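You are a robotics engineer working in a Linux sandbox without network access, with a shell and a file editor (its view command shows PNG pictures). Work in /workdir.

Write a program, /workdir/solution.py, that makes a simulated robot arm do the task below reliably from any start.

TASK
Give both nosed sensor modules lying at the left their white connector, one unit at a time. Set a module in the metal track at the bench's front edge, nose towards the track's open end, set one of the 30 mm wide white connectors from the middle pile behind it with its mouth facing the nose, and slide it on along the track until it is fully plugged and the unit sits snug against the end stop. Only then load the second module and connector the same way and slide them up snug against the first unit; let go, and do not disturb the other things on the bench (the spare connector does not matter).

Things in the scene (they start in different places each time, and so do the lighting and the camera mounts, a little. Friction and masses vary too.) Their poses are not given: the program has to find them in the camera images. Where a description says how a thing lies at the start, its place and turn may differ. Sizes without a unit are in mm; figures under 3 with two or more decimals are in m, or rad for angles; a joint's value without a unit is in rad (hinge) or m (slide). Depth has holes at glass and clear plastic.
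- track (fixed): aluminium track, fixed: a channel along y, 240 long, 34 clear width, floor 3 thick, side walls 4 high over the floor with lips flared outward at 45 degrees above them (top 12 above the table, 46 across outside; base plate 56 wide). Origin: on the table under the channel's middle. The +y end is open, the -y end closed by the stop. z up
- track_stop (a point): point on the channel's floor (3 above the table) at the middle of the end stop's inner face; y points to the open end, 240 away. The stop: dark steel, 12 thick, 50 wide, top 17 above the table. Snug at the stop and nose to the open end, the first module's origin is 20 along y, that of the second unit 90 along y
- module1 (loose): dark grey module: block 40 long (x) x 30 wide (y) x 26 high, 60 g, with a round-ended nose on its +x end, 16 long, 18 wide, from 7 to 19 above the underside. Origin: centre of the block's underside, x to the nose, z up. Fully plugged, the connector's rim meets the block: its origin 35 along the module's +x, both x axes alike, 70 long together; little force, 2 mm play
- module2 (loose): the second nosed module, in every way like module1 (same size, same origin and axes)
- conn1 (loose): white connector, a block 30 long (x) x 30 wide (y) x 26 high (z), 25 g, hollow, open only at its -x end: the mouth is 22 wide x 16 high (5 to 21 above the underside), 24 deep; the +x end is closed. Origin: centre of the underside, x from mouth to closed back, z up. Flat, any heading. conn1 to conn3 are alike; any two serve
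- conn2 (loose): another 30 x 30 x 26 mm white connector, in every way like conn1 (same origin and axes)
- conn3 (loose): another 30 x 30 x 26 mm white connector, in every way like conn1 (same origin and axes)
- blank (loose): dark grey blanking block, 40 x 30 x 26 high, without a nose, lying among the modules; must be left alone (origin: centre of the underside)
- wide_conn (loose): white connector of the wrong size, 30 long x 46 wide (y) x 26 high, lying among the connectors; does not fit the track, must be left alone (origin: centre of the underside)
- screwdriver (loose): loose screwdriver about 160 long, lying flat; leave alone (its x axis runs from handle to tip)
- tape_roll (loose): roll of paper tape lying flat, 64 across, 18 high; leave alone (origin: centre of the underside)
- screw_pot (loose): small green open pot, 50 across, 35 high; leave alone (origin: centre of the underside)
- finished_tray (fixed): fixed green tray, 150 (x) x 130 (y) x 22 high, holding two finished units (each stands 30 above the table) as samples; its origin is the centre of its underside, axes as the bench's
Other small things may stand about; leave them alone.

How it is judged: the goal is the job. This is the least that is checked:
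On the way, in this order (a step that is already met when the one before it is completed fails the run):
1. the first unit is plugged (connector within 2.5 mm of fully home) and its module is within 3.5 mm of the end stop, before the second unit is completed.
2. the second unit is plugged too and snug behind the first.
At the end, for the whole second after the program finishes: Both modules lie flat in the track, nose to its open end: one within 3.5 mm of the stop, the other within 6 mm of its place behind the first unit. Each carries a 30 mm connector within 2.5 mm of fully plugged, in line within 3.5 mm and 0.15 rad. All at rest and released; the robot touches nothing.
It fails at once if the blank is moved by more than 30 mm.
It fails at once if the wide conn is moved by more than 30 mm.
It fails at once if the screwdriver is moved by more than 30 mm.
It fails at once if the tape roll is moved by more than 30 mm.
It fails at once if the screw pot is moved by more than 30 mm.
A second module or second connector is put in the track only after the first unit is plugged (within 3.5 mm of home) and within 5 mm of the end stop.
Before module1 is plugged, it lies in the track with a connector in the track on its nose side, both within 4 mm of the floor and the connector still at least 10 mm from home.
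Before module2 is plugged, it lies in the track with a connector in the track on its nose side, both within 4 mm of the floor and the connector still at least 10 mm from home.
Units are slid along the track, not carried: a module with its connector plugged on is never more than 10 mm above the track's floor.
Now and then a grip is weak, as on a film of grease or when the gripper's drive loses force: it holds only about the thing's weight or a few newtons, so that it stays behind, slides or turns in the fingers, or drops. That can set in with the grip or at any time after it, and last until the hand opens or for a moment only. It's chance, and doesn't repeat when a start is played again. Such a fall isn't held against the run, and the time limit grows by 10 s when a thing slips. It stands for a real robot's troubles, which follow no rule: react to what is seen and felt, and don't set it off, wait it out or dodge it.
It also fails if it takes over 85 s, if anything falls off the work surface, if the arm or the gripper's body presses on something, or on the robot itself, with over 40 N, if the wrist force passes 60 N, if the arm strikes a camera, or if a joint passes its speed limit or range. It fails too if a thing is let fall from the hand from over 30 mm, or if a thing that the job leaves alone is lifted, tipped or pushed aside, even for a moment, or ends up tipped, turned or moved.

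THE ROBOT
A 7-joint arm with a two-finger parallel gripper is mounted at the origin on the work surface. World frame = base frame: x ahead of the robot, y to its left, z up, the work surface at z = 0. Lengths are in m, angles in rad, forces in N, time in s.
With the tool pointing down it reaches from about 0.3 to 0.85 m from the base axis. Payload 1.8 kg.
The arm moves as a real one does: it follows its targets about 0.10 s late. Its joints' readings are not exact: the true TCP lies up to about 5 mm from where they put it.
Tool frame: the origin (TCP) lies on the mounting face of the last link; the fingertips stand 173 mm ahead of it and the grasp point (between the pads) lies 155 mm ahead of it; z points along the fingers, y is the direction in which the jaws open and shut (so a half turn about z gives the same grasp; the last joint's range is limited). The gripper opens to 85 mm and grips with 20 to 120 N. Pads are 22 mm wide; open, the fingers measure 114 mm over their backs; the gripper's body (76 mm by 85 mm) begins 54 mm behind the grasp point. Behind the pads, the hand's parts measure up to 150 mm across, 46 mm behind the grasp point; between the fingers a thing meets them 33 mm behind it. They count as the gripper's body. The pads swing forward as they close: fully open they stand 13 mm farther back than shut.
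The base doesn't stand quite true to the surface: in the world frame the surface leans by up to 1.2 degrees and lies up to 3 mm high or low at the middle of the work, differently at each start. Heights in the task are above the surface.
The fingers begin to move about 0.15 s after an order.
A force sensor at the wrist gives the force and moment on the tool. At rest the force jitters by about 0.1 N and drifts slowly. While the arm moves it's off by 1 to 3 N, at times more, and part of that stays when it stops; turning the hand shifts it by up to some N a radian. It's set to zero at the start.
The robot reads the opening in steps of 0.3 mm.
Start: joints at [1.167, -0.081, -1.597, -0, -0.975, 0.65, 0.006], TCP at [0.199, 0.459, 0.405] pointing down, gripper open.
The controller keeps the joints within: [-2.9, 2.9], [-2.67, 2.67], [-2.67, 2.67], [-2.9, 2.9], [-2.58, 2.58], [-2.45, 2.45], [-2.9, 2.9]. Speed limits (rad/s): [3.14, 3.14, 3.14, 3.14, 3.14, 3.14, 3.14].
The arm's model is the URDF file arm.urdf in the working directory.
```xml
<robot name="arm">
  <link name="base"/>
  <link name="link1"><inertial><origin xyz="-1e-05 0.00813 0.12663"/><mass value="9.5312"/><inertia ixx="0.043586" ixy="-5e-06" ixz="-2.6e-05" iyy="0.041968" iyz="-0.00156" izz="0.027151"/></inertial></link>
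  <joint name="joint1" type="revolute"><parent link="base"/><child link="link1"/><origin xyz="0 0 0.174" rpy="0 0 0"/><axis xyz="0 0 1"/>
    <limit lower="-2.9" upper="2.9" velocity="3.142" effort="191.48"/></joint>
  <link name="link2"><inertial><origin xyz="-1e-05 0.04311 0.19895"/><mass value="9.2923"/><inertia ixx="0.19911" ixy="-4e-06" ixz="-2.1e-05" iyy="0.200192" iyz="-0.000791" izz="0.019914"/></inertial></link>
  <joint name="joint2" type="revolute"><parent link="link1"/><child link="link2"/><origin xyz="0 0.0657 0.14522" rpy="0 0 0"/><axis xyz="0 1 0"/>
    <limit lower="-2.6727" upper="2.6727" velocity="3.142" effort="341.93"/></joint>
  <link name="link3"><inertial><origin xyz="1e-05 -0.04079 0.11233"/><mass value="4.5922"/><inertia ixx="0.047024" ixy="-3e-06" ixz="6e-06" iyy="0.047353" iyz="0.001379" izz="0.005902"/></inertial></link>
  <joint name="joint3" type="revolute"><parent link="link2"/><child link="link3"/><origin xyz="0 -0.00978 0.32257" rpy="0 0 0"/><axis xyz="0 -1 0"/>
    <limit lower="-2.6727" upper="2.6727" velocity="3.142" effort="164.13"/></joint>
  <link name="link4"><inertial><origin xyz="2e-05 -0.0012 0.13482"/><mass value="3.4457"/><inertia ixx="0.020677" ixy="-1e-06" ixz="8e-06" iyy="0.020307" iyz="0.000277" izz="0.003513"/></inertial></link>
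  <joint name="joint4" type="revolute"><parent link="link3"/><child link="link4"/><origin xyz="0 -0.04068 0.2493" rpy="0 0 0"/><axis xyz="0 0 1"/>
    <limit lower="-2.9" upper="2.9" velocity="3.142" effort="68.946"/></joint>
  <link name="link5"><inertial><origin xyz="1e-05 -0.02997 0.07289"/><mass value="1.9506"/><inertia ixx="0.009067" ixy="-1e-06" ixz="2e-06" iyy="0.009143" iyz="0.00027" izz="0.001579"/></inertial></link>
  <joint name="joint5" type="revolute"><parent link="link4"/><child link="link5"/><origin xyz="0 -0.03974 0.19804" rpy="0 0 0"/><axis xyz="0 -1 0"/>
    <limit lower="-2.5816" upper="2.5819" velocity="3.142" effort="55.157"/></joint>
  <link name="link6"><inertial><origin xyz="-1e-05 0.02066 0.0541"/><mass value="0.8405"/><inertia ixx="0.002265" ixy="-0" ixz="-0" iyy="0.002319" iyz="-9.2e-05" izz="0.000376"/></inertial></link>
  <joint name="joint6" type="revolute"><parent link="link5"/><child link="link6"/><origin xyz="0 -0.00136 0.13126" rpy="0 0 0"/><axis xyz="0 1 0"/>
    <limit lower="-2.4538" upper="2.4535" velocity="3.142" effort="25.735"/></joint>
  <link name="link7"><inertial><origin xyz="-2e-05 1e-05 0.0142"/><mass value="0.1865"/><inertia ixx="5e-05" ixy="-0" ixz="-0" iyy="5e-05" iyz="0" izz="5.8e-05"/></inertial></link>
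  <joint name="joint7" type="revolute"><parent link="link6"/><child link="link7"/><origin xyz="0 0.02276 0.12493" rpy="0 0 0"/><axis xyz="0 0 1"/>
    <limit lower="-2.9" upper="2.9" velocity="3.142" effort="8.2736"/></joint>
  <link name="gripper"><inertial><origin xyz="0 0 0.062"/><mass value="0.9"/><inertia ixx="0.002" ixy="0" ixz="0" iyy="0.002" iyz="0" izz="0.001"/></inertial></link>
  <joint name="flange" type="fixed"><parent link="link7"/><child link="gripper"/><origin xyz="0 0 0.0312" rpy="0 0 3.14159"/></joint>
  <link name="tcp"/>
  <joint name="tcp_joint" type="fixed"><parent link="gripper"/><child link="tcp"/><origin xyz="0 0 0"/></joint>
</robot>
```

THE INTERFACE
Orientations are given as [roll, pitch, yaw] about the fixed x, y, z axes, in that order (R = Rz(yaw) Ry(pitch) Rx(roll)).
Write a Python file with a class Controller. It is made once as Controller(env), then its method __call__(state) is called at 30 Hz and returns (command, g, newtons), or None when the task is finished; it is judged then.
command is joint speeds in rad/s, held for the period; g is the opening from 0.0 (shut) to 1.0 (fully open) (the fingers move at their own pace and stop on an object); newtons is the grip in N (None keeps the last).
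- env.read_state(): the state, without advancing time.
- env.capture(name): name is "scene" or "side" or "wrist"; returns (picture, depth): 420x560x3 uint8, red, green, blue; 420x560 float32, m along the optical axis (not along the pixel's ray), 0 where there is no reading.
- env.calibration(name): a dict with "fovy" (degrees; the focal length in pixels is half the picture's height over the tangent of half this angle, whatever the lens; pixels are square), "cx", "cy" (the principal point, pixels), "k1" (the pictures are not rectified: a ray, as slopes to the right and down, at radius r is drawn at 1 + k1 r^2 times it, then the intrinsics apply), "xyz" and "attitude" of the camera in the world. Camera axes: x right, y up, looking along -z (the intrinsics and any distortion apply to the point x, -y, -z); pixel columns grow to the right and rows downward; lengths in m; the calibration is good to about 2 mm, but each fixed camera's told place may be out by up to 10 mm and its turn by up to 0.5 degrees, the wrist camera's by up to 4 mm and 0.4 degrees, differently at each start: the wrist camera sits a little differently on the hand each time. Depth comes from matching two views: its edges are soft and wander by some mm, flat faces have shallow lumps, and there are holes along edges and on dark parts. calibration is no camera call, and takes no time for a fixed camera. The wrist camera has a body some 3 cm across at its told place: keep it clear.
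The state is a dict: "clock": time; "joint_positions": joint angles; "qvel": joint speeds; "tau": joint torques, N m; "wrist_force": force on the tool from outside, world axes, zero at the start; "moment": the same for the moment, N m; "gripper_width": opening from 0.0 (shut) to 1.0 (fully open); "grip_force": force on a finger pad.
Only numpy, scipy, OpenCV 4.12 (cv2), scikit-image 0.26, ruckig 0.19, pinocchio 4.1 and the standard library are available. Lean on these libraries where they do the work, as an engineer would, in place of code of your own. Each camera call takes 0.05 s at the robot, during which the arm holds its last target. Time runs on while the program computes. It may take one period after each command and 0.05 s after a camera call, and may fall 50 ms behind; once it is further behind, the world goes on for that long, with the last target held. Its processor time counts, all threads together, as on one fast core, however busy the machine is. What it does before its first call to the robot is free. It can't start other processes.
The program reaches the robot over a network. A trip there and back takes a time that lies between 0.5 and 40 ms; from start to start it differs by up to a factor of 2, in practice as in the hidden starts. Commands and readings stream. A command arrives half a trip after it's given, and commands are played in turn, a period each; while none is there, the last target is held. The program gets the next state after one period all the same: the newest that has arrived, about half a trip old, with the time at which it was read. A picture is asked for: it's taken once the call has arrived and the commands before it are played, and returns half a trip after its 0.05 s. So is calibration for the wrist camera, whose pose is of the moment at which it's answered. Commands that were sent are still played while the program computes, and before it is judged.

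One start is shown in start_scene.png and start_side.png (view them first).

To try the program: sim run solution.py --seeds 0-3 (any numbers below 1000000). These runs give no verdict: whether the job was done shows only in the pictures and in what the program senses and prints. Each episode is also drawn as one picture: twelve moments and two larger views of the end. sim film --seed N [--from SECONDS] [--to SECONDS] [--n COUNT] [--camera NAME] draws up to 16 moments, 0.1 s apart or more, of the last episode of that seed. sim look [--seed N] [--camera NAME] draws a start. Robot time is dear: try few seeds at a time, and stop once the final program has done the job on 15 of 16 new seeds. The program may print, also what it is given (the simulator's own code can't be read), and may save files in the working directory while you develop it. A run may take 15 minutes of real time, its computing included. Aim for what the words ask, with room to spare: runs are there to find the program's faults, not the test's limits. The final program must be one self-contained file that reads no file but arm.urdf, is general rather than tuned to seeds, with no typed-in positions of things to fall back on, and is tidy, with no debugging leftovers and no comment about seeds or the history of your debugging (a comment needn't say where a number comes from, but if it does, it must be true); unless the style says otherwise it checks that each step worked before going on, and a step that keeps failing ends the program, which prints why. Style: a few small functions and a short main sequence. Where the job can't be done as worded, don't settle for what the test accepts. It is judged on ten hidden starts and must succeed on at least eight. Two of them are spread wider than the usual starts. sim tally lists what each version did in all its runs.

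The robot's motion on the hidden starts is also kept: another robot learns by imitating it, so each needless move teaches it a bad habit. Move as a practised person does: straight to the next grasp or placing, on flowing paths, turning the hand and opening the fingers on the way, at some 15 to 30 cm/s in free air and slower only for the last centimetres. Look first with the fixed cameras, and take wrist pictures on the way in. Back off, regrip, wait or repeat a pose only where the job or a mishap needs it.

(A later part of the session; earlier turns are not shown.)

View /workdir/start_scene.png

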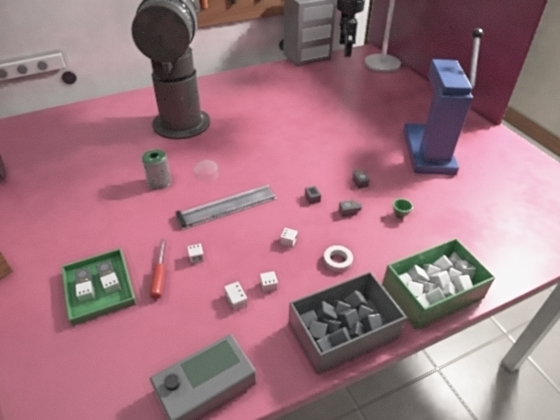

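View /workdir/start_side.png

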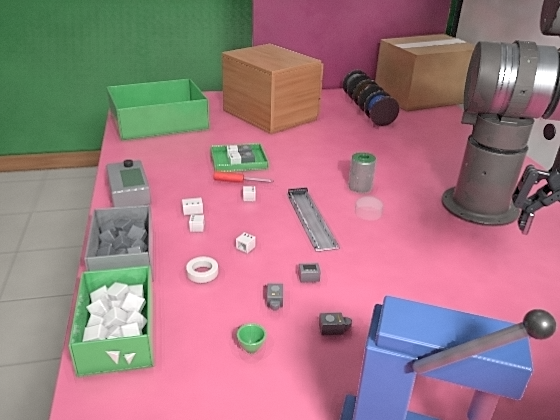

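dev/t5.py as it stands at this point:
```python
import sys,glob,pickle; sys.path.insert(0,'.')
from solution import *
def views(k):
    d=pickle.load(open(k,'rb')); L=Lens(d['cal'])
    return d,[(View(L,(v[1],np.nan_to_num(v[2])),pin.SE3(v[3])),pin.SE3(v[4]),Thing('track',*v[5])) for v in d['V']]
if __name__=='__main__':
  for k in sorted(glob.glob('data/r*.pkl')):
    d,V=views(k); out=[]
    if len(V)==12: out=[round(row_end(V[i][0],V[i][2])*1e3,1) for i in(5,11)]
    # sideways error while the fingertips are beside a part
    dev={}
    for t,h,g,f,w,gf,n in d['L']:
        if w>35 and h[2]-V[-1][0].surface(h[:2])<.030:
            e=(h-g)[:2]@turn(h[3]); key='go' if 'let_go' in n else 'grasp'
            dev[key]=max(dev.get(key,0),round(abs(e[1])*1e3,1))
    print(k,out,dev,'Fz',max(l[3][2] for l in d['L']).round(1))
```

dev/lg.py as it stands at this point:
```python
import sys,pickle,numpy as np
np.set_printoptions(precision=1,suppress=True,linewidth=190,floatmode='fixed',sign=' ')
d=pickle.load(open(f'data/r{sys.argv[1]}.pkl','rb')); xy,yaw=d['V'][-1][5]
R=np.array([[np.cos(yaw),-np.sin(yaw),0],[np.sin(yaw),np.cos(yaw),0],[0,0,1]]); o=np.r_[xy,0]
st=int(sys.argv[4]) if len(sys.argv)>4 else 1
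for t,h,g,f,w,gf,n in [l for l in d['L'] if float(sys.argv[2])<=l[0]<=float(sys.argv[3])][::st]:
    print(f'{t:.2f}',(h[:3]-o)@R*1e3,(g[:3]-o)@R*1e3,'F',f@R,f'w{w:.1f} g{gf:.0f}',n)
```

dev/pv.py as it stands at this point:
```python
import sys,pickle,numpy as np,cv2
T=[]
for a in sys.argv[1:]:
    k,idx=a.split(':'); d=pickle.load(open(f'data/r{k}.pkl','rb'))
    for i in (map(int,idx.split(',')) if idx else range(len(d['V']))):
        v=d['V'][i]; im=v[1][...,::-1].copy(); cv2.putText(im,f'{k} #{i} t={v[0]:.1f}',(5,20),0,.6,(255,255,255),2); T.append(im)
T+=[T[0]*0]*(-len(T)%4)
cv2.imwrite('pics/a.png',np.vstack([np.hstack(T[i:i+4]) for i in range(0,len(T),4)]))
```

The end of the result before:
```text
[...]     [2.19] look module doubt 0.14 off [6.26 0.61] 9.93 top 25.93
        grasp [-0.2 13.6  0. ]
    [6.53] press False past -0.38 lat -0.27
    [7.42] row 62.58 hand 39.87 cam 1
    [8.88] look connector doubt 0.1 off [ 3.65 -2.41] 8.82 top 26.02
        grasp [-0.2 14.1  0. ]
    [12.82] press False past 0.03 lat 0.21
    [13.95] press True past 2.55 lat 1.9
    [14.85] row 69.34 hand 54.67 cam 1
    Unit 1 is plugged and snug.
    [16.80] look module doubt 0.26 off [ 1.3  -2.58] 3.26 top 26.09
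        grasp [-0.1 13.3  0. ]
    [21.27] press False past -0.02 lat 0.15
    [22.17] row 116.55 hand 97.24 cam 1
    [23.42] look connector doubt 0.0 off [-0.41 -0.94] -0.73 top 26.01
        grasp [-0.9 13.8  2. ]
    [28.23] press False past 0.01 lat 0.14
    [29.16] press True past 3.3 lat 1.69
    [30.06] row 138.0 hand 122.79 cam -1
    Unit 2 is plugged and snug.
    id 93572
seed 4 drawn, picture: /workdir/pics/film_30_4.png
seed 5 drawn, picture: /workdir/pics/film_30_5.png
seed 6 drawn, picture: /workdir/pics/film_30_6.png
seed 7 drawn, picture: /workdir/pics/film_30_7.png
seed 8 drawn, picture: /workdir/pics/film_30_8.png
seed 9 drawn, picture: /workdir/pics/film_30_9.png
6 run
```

```bash
cd /workdir; python dev/t5.py; python dev/lg.py 50493 6.1 7.3 2;echo; python dev/lg.py 50493 12.9 14.8 2; echo; python dev/lg.py 93572 14.0 14.8 1;python dev/pv.py 50493:1,2,5,6 8160:11 93572:10,11 89411:2
```

View /workdir/pics/a.png

```text
data/r29623.pkl [np.float64(69.6), np.float64(139.8)] {'grasp': np.float64(1.0), 'go': np.float64(6.4)} Fz 26.0
data/r47213.pkl [np.float64(69.3), np.float64(139.4)] {'grasp': np.float64(2.1), 'go': np.float64(7.1)} Fz 26.9
data/r50493.pkl [] {'grasp': np.float64(1.9), 'go': np.float64(6.1)} Fz 23.6
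data/r77716.pkl [np.float64(69.1), np.float64(139.5)] {'grasp': np.float64(1.7), 'go': np.float64(5.9)} Fz 21.2
data/r80828.pkl [np.float64(69.3), np.float64(138.9)] {'grasp': np.float64(1.6), 'go': np.float64(6.5)} Fz 21.3
data/r8160.pkl [np.float64(70.1), np.float64(142.4)] {'grasp': np.float64(1.5), 'go': np.float64(7.0)} Fz 25.3
data/r8377.pkl [np.float64(69.9), np.float64(140.5)] {'grasp': np.float64(1.8), 'go': np.float64(6.0)} Fz 18.2
data/r89411.pkl [np.float64(68.4), np.float64(140.0)] {'grasp': np.float64(1.6), 'go': np.float64(5.9)} Fz 16.1
data/r93572.pkl [np.float64(69.4), np.float64(138.1)] {'grasp': np.float64(1.9), 'go': np.float64(5.4)} Fz 13.3
data/r98512.pkl [np.float64(69.0), np.float64(138.7)] {'grasp': np.float64(1.5), 'go': np.float64(7.2)} Fz 24.0
6.12 [44.2 -0.1 63.8] [43.4 -0.4 57.4] F [ 0.1  0.3  0.0] w28.9 g42 load_module/bring/set_down/wait
6.18 [43.8 -1.6 62.6] [43.4 -0.4 53.1] F [ 0.5 -0.3  0.3] w28.9 g42 load_module/bring/set_down/wait
6.25 [43.7 -1.8 59.4] [43.4 -0.4 47.1] F [ 0.3  0.7  0.3] w29.1 g33 load_module/bring/set_down/wait
6.32 [43.7 -2.2 54.4] [43.4 -0.4 40.2] F [ 1.0 -1.3 -0.3] w29.6 g6 load_module/bring/set_down/wait
6.38 [43.6 -1.6 47.4] [43.4 -0.4 33.3] F [ 0.0  0.0  0.0] w28.6 g38 load_module/bring/set_down/press/press
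6.45 [43.9 -0.4 39.3] [43.4 -0.4 27.3] F [-0.2  0.3  0.3] w28.6 g46 load_module/bring/set_down/press/press
6.52 [ 43.9   0.4  31.8] [43.4 -0.4 22.9] F [-1.0  0.3  0.1] w28.6 g46 load_module/bring/set_down/press/press
6.58 [ 44.0   0.9  25.6] [43.4 -0.4 20.3] F [ 0.1 -0.1 -0.7] w28.6 g46 load_module/bring/set_down/press/press
6.65 [ 43.8   0.9  22.9] [43.4 -0.4 22.9] F [  2.5   4.2  13.8] w28.6 g47 load_module/let_go/let_go
6.72 [43.0 -1.3 22.9] [43.4 -0.4 22.9] F [-0.1  2.5 19.0] w28.6 g48 load_module/let_go/let_go
6.78 [43.1 -1.3 22.9] [43.4 -0.4 22.9] F [-0.5  2.9 17.9] w28.6 g48 load_module/let_go/let_go
6.85 [43.1 -1.1 21.4] [43.4 -0.4 23.0] F [-1.5 -0.7  0.9] w34.3 g0 load_module/let_go/let_go/wait
6.92 [ 44.1   1.5  20.0] [43.4 -0.4 23.8] F [ 0.7  2.1  0.1] w42.5 g0 load_module/let_go/let_go/wait
6.98 [43.0 -1.6 21.9] [43.4 -0.4 27.2] F [-1.0 -1.1  1.5] w43.1 g0 load_module/let_go/let_go/wait
7.05 [ 43.6   0.2  21.4] [43.4 -0.4 33.6] F [ 0.4 -0.4 -0.4] w43.1 g0 load_module/let_go/let_go/wait
7.12 [ 44.4   2.8  23.5] [43.4 -0.4 43.0] F [ 0.7  0.4 -0.5] w43.1 g0 load_module/let_go/let_go/wait
7.18 [ 44.8   3.9  30.3] [43.4 -0.4 54.6] F [ 0.0  0.6 -0.0] w43.1 g0 load_module/let_go/let_go/wait
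7.25 [ 44.4   3.2  41.4] [43.4 -0.4 66.6] F [-0.8  1.6 -1.5] w43.1 g0 load_module/let_go/let_go/wait

12.90 [101.0  -0.3  18.8] [100.7  -0.3  18.7] F [ 0.0 -0.3 -0.7] w29.4 g23 plug_connector/slide/press/press
12.97 [101.0  -0.3  18.8] [100.3  -0.3  18.7] F [-0.1 -0.1 -0.7] w29.4 g23 plug_connector/slide/press/press
13.03 [101.0  -0.3  18.8] [99.0 -0.3 18.7] F [ 0.2 -0.1 -0.6] w29.4 g23 plug_connector/slide/press/press
13.10 [101.0  -0.3  18.8] [96.5 -0.3 18.7] F [ 0.1 -0.1 -0.7] w29.4 g23 plug_connector/slide/press/press
13.17 [100.7  -0.2  18.7] [92.7 -0.3 18.7] F [ 0.9 -0.4 -0.6] w29.4 g23 plug_connector/slide/press/press
13.23 [ 98.3   0.0  18.5] [87.8 -0.3 18.7] F [ 0.5 -0.3  1.4] w29.4 g24 plug_connector/slide/press/press
13.30 [ 94.5   1.8  17.1] [82.5 -0.3 18.7] F [ 2.2 -1.1  2.4] w29.4 g24 plug_connector/slide/press/press
13.37 [ 89.3   1.8  16.5] [77.2 -0.3 18.7] F [ 1.2 -0.9 -0.6] w29.4 g23 plug_connector/slide/press/press
13.43 [ 83.3   1.8  16.7] [71.9 -0.4 18.7] F [ 0.2 -0.5 -0.4] w29.4 g23 plug_connector/slide/press/press
13.50 [ 77.6   1.7  17.0] [66.9 -0.4 18.7] F [-0.5 -0.4 -0.9] w29.4 g23 plug_connector/slide/press/press
13.57 [ 71.9   1.3  17.3] [62.8 -0.4 18.7] F [-0.6  0.1 -0.6] w29.4 g23 plug_connector/slide/press/press
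13.63 [ 66.7   0.9  17.7] [60.0 -0.4 18.7] F [-0.4 -0.8 -0.2] w29.4 g23 plug_connector/slide/press/press
13.70 [ 62.7   0.5  18.0] [57.1 -0.4 18.7] F [ 0.1 -0.1 -0.9] w29.4 g23 plug_connector/slide/press/press
13.77 [ 59.7   0.3  18.2] [55.2 -0.4 18.7] F [ 0.9  0.2 -0.2] w29.4 g23 plug_connector/slide/press/press
13.83 [ 57.1   0.1  18.4] [53.8 -0.4 18.7] F [-0.1 -0.6 -0.5] w29.4 g23 plug_connector/slide/press/press
13.90 [55.4 -0.0 18.5] [52.5 -0.4 18.7] F [ 0.5 -0.4 -0.9] w29.4 g23 plug_connector/slide/press/press
13.97 [ 54.4   0.0  18.5] [51.2 -0.4 18.7] F [ 2.9 -0.2 -0.2] w29.4 g23 plug_connector/slide/press/press
14.03 [ 53.3   0.0  18.5] [49.8 -0.4 18.7] F [ 2.6  0.6 -0.5] w29.4 g23 plug_connector/slide/press/press
14.10 [ 51.9   0.0  18.6] [48.5 -0.4 18.7] F [ 2.7  0.5 -0.7] w29.4 g23 plug_connector/slide/press/press
14.17 [ 50.6   0.0  18.6] [47.2 -0.4 18.7] F [ 2.5  0.3 -0.7] w29.4 g23 plug_connector/slide/press/press
14.23 [ 50.0   0.1  18.6] [45.8 -0.4 18.7] F [ 6.8 -0.5  0.1] w29.4 g26 plug_connector/slide/press/press
14.30 [ 49.6   0.4  18.4] [49.6 -0.4 18.7] F [11.0 -0.6  0.8] w29.4 g26 plug_connector/let_go/let_go
14.37 [ 49.5   0.4  18.2] [49.6 -0.4 18.7] F [13.7 -1.3  0.9] w29.4 g24 plug_connector/let_go/let_go
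14.43 [ 49.6   0.2  18.4] [49.6 -0.4 18.7] F [ 8.8 -0.5 -0.1] w29.4 g22 plug_connector/let_go/let_go
14.50 [ 49.4   0.9  18.3] [49.6 -0.4 18.8] F [ 7.0  2.1  0.2] w35.3 g4 plug_connector/let_go/let_go/wait
14.57 [ 49.1   1.9  17.7] [49.6 -0.4 19.7] F [ 5.0  2.5 -1.2] w42.8 g1 plug_connector/let_go/let_go/wait
14.63 [48.1 -0.3 18.9] [49.6 -0.4 23.0] F [ 2.0 -0.0  0.1] w43.1 g1 plug_connector/let_go/let_go/wait
14.70 [47.2 -0.5 19.1] [49.6 -0.4 29.4] F [-0.2 -0.7 -0.8] w43.1 g0 plug_connector/let_go/let_go/wait
14.77 [ 47.8   0.9  20.8] [49.6 -0.4 38.9] F [ 0.6 -0.7 -2.9] w43.1 g0 plug_connector/let_go/let_go/wait

14.02 [ 54.6   2.1  25.8] [ 54.7   0.2  28.0] F [14.1 -0.8  8.6] w28.9 g42 plug_connector/let_go/let_go
14.05 [ 54.6   2.1  25.8] [ 54.7   0.2  28.0] F [ 10.7   0.0   7.2] w28.9 g42 plug_connector/let_go/let_go
14.08 [ 54.7   2.0  25.8] [ 54.7   0.2  28.0] F [ 7.9  1.4  7.1] w28.9 g42 plug_connector/let_go/let_go
14.12 [ 54.6   2.0  25.7] [ 54.7   0.2  28.0] F [ 7.2  1.4  0.9] w30.2 g0 plug_connector/let_go/let_go
14.15 [ 53.2   1.6  25.2] [ 54.7   0.2  28.0] F [-0.2 -1.1 -0.9] w34.5 g0 plug_connector/let_go/let_go/wait
14.18 [ 52.9   2.6  25.2] [ 54.7   0.2  28.3] F [-1.0  2.7 -0.7] w39.4 g0 plug_connector/let_go/let_go/wait
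14.22 [ 53.2   2.1  25.3] [ 54.7   0.2  28.9] F [ 0.3  1.0 -0.7] w42.5 g0 plug_connector/let_go/let_go/wait
14.25 [ 53.4   1.5  25.6] [ 54.7   0.2  30.2] F [ 1.4  0.5 -0.6] w43.1 g0 plug_connector/let_go/let_go/wait
14.28 [ 52.9   1.5  25.7] [ 54.7   0.2  32.3] F [-0.2  0.2 -0.8] w43.1 g0 plug_connector/let_go/let_go/wait
14.32 [ 53.0   2.0  25.8] [ 54.7   0.2  35.1] F [ 0.2  1.4 -0.7] w43.1 g0 plug_connector/let_go/let_go/wait
14.35 [ 53.3   2.0  26.2] [ 54.7   0.2  38.7] F [ 0.4 -0.1 -1.7] w43.1 g0 plug_connector/let_go/let_go/wait
14.38 [ 53.8   2.5  27.3] [ 54.7   0.2  43.0] F [ 0.1 -0.2 -2.2] w43.1 g0 plug_connector/let_go/let_go/wait
14.42 [ 54.3   3.4  29.3] [ 54.7   0.2  48.1] F [ 0.4  0.1 -1.8] w43.1 g0 plug_connector/let_go/let_go/wait
14.45 [ 54.8   4.1  32.3] [ 54.7   0.2  53.8] F [ 0.3  1.0 -1.1] w43.1 g0 plug_connector/let_go/let_go/wait
14.48 [ 55.0   4.3  36.4] [ 54.7   0.2  59.7] F [ 0.9  1.3 -2.0] w43.1 g0 plug_connector/let_go/let_go/wait
14.52 [ 55.0   3.8  41.6] [ 54.7   0.2  65.8] F [ 1.1  0.1 -3.0] w43.1 g0 plug_connector/let_go/let_go/wait
14.55 [ 54.8   2.8  47.7] [ 54.7   0.2  71.8] F [ 0.8 -0.9 -1.1] w43.1 g0 plug_connector/let_go/let_go/wait
14.58 [ 54.5   1.8  54.3] [ 54.7   0.2  77.5] F [-0.8  0.1 -0.6] w43.1 g0 plug_connector/let_go/let_go/wait
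14.62 [ 54.3   0.8  61.3] [ 54.7   0.2  82.7] F [ 0.0 -0.1 -0.9] w43.1 g0 plug_connector/let_go/let_go/wait
14.65 [ 54.1   0.1  68.1] [ 54.7   0.2  87.2] F [ 0.1  0.5  0.5] w43.1 g0 plug_connector/let_go/let_go/wait
14.68 [54.0 -0.5 74.6] [ 54.7   0.2  91.0] F [-0.3  0.8 -0.2] w43.1 g0 plug_connector/let_go/let_go/wait
14.72 [53.9 -0.9 80.6] [ 54.7   0.2  93.9] F [-0.1  0.3 -0.1] w43.1 g0 plug_connector/let_go/let_go/wait
14.75 [53.8 -1.2 86.0] [ 54.7   0.2  96.1] F [-0.3  0.6 -0.2] w43.1 g0 plug_connector/let_go/let_go/wait
14.78 [53.8 -1.4 90.4] [ 54.7   0.2  97.5] F [ 0.2 -0.1  0.2] w43.1 g0 plug_connector/let_go/let_go/wait
```

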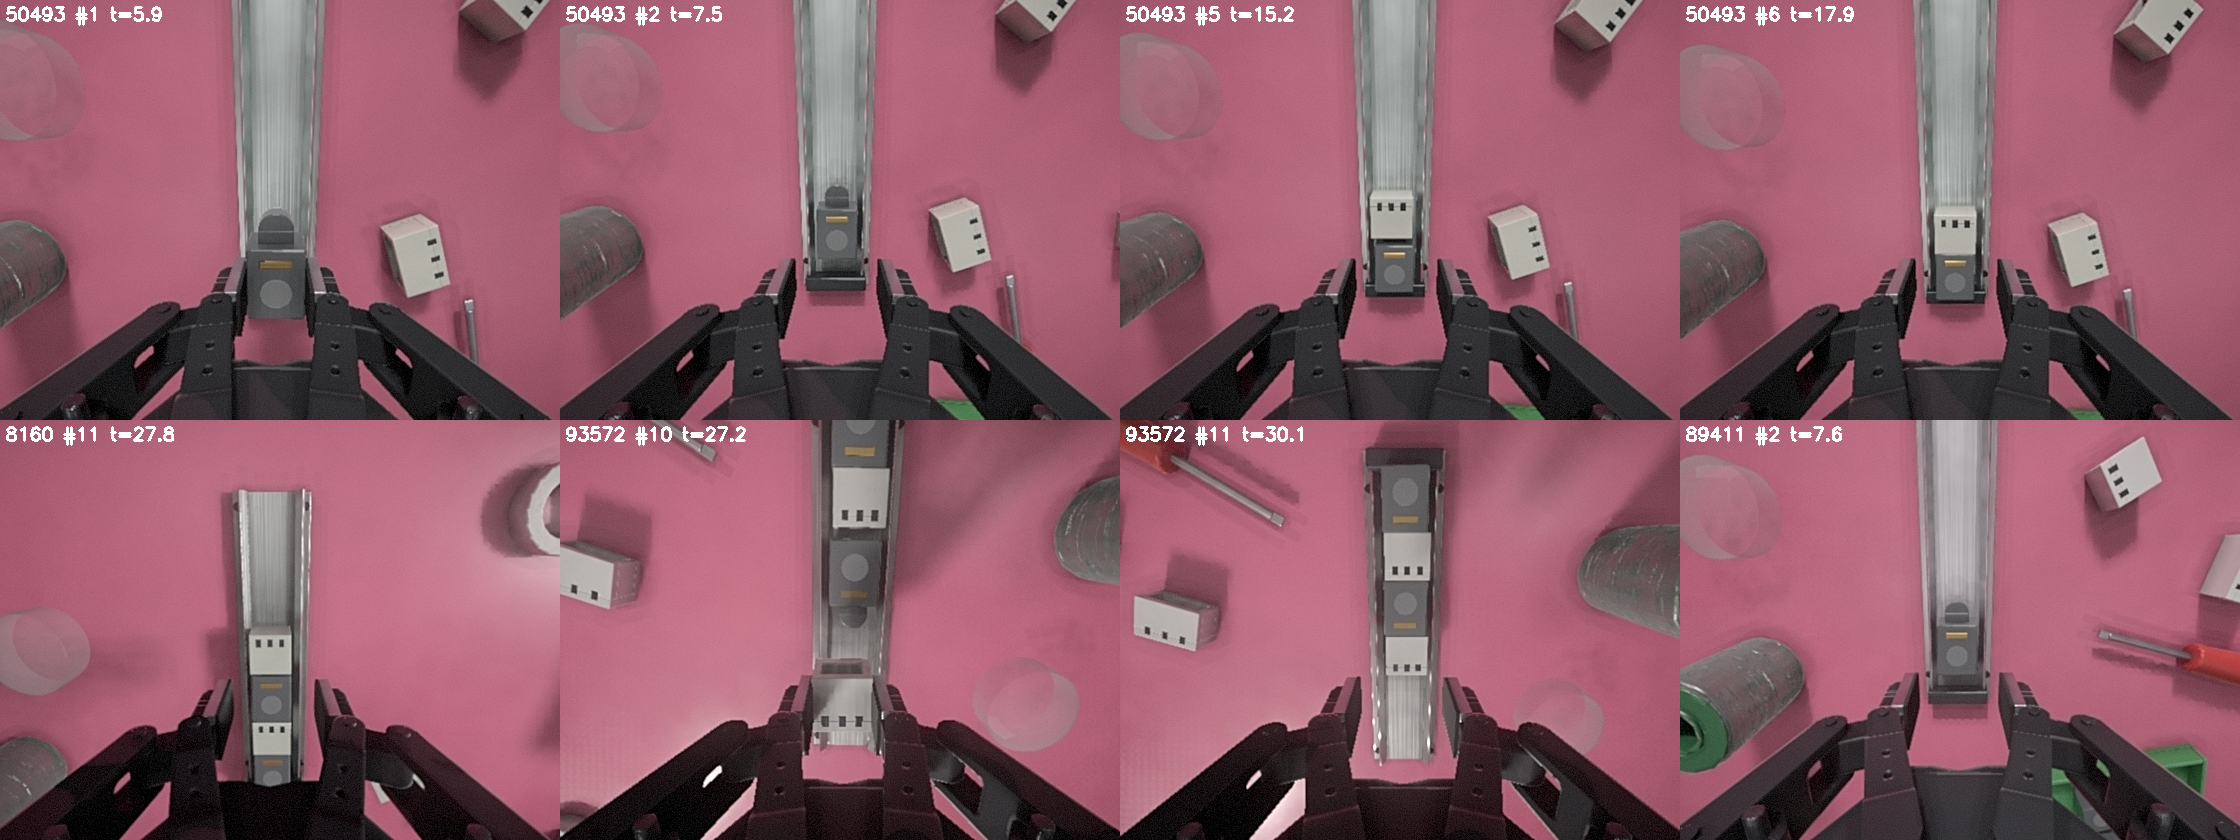

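```bash
cd /workdir; cat > dev/t6.py <<'E'
import sys,glob,pickle,itertools,numpy as np
np.set_printoptions(precision=1,suppress=True,linewidth=200,floatmode='fixed',sign=' ')
for k in sys.argv[1:]:
    d=pickle.load(open(f'data/r{k}.pkl','rb')); L=d['L']; xy,yaw=d['V'][-1][5]; n=np.array([-np.sin(yaw),np.cos(yaw)])
    m=max(L,key=lambda l:l[3][2]); print(k,'yaw',round(yaw,2),'peak',round(m[0],2),m[6],m[3])
    for key,g in itertools.groupby(L,key=lambda l:'slide' in l[6]):
        if key:
            g=list(g); z0=g[0][2][2]; s=g[::3]
            print('  s ',np.array([np.linalg.norm(l[1][:2]-g[0][1][:2])*1e3 for l in s])); print('  z ',np.array([(l[1][2]-z0)*1e3 for l in s])); print('  Fz',np.array([l[3][2] for l in s])); print('  y ',np.array([(l[1][:2]-g[0][2][:2])@n*1e3 for l in s]))
E
python dev/t6.py 89411 29623 77716 8377 93572
```

```text
89411 yaw 1.41 peak 25.37 plug_connector/bring/pick/wait [  1.2   0.2  16.1]
  s  [  0.0   0.1   0.4   3.2   8.8  16.6  24.4  31.6  36.9  40.9  43.5  44.0]
  z  [ 0.2  0.1  0.1  0.1  0.2  0.1  0.1  0.1  0.1  0.2  0.2  0.2]
  Fz [  0.5   0.6   0.9   0.4   0.0   3.2   8.7  13.3  10.6   9.1   7.3   6.5]
  y  [-0.1 -0.0  0.0  0.0  0.2  0.3  0.4  0.5  0.7  1.0  1.1  1.1]
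  s  [  0.0   0.3   0.7   3.3   8.6  15.7  22.1  27.0  29.1]
  z  [ 0.0  0.1 -0.0 -0.1 -0.1 -0.1 -0.1 -0.1  0.0]
  Fz [-0.8 -0.9 -0.8  2.7  6.4  7.2  6.3  4.5  4.3]
  y  [ 0.2 -0.0  0.1  0.0 -0.4 -0.6 -0.6 -0.6 -0.7]
29623 yaw 1.49 peak 17.25 load_module/bring/pick/wait [-0.8 -1.2 26.0]
  s  [  0.0   0.0   0.0   1.9   7.4  15.0  23.0  30.5  35.9  40.0  42.1]
  z  [ 0.3  0.3  0.3  0.3  0.2  0.3  0.3  0.3  0.3  0.4  0.4]
  Fz [ 0.7  0.8  2.0  4.6  7.2  8.4  8.3  8.6  6.4  6.1  6.9]
  y  [-0.1 -0.1 -0.2 -0.2 -0.5 -0.7 -0.9 -1.0 -0.9 -0.8 -0.8]
  s  [  0.0   0.2   0.3   1.7   6.8  13.8  20.3  25.3  28.5]
  z  [ 0.3  0.4  0.3  0.3  0.3  0.3  0.4  0.4  0.4]
  Fz [  0.5   0.9   3.6   9.1  11.0   9.2   6.7   5.5   4.6]
  y  [-0.4 -0.3 -0.3 -0.6 -1.3 -1.3 -1.2 -1.1 -1.1]
77716 yaw 1.52 peak 25.77 plug_connector/bring/pick/wait [ 0.6 -0.6 21.2]
  s  [  0.0   0.1   0.4   3.2   8.5  15.9  23.9  31.3  36.2  40.0  41.3]
  z  [ 0.1  0.1  0.1  0.0 -0.0 -0.0  0.0  0.1  0.1  0.1  0.1]
  Fz [  0.5   0.4   0.8   4.9  11.0  12.1  10.6   8.5   7.3   5.4   4.3]
  y  [ 0.1 -0.0  0.0  0.4  0.5  0.7  0.8  1.0  1.2  1.2  1.3]
  s  [  0.0   0.2   0.1   1.0   6.6  14.6  21.6  26.6  30.1  31.4]
  z  [-0.0  0.0 -0.1  0.1 -0.0  0.2 -0.2 -0.6 -1.1 -1.0]
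  Fz [ 0.2  0.4  0.3  0.0 -0.2 -0.6  1.2  0.6  0.6  1.1]
  y  [ 0.1  0.1  0.2  0.0  0.2  0.2  0.8  1.2  1.8  1.6]
8377 yaw 1.47 peak 4.33 load_module/bring/pick/wait [  0.3   0.5  18.2]
  s  [  0.0   0.2   0.2   1.6   7.1  15.1  23.1  31.1  37.8  42.7  44.9]
  z  [-0.0  0.1 -0.0 -0.0 -0.1 -0.1 -0.1 -0.1 -0.1 -0.1 -0.0]
  Fz [-0.4 -0.1 -0.3 -0.5  2.3  5.4  6.6  6.3  5.0  5.1  4.0]
  y  [ 0.1 -0.1  0.1 -0.0 -0.2 -0.4 -0.6 -0.6 -0.5 -0.4 -0.4]
  s  [  0.0   0.1   0.1   0.8   6.2  13.2  19.6  24.4  27.7  27.7]
  z  [ 0.4  0.3  0.3  0.3  0.2  0.3  0.3  0.3  0.3  0.4]
  Fz [  1.4   1.5   2.9   7.5  11.6   9.3   7.7   6.7   5.5   4.2]
  y  [-0.4 -0.4 -0.4 -0.4 -1.1 -1.0 -0.9 -0.8 -0.7 -0.8]
93572 yaw 1.66 peak 13.18 plug_connector/slide/press/press [-1.8  3.2 13.3]
  s  [  0.0   0.2   0.5   2.9   7.9  15.4  23.4  31.3  37.9  42.5  45.6  46.4]
  z  [-0.0  0.1 -0.1 -0.1 -0.1 -0.0  0.0  0.1  0.2  0.3  0.3  0.3]
  Fz [-1.0 -0.6 -0.8  7.3 12.7 10.3  8.5  7.7  6.5  6.3  5.1  6.8]
  y  [ 0.2  0.0  0.4  0.7  0.9  1.0  1.2  1.3  1.4  1.4  1.5  1.5]
  s  [  0.0   0.0   0.6   3.4   8.6  15.6  22.2  27.0  30.4  31.3]
  z  [-0.0  0.0 -0.0 -0.1 -0.2 -0.2 -0.1 -0.0  0.0  0.0]
  Fz [  0.5   0.3   0.5   3.3  12.4  11.2   9.6   7.4   7.0   6.6]
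  y  [ 0.1  0.1  0.3  0.7  0.9  0.9  1.1  1.3  1.5  1.6]
```

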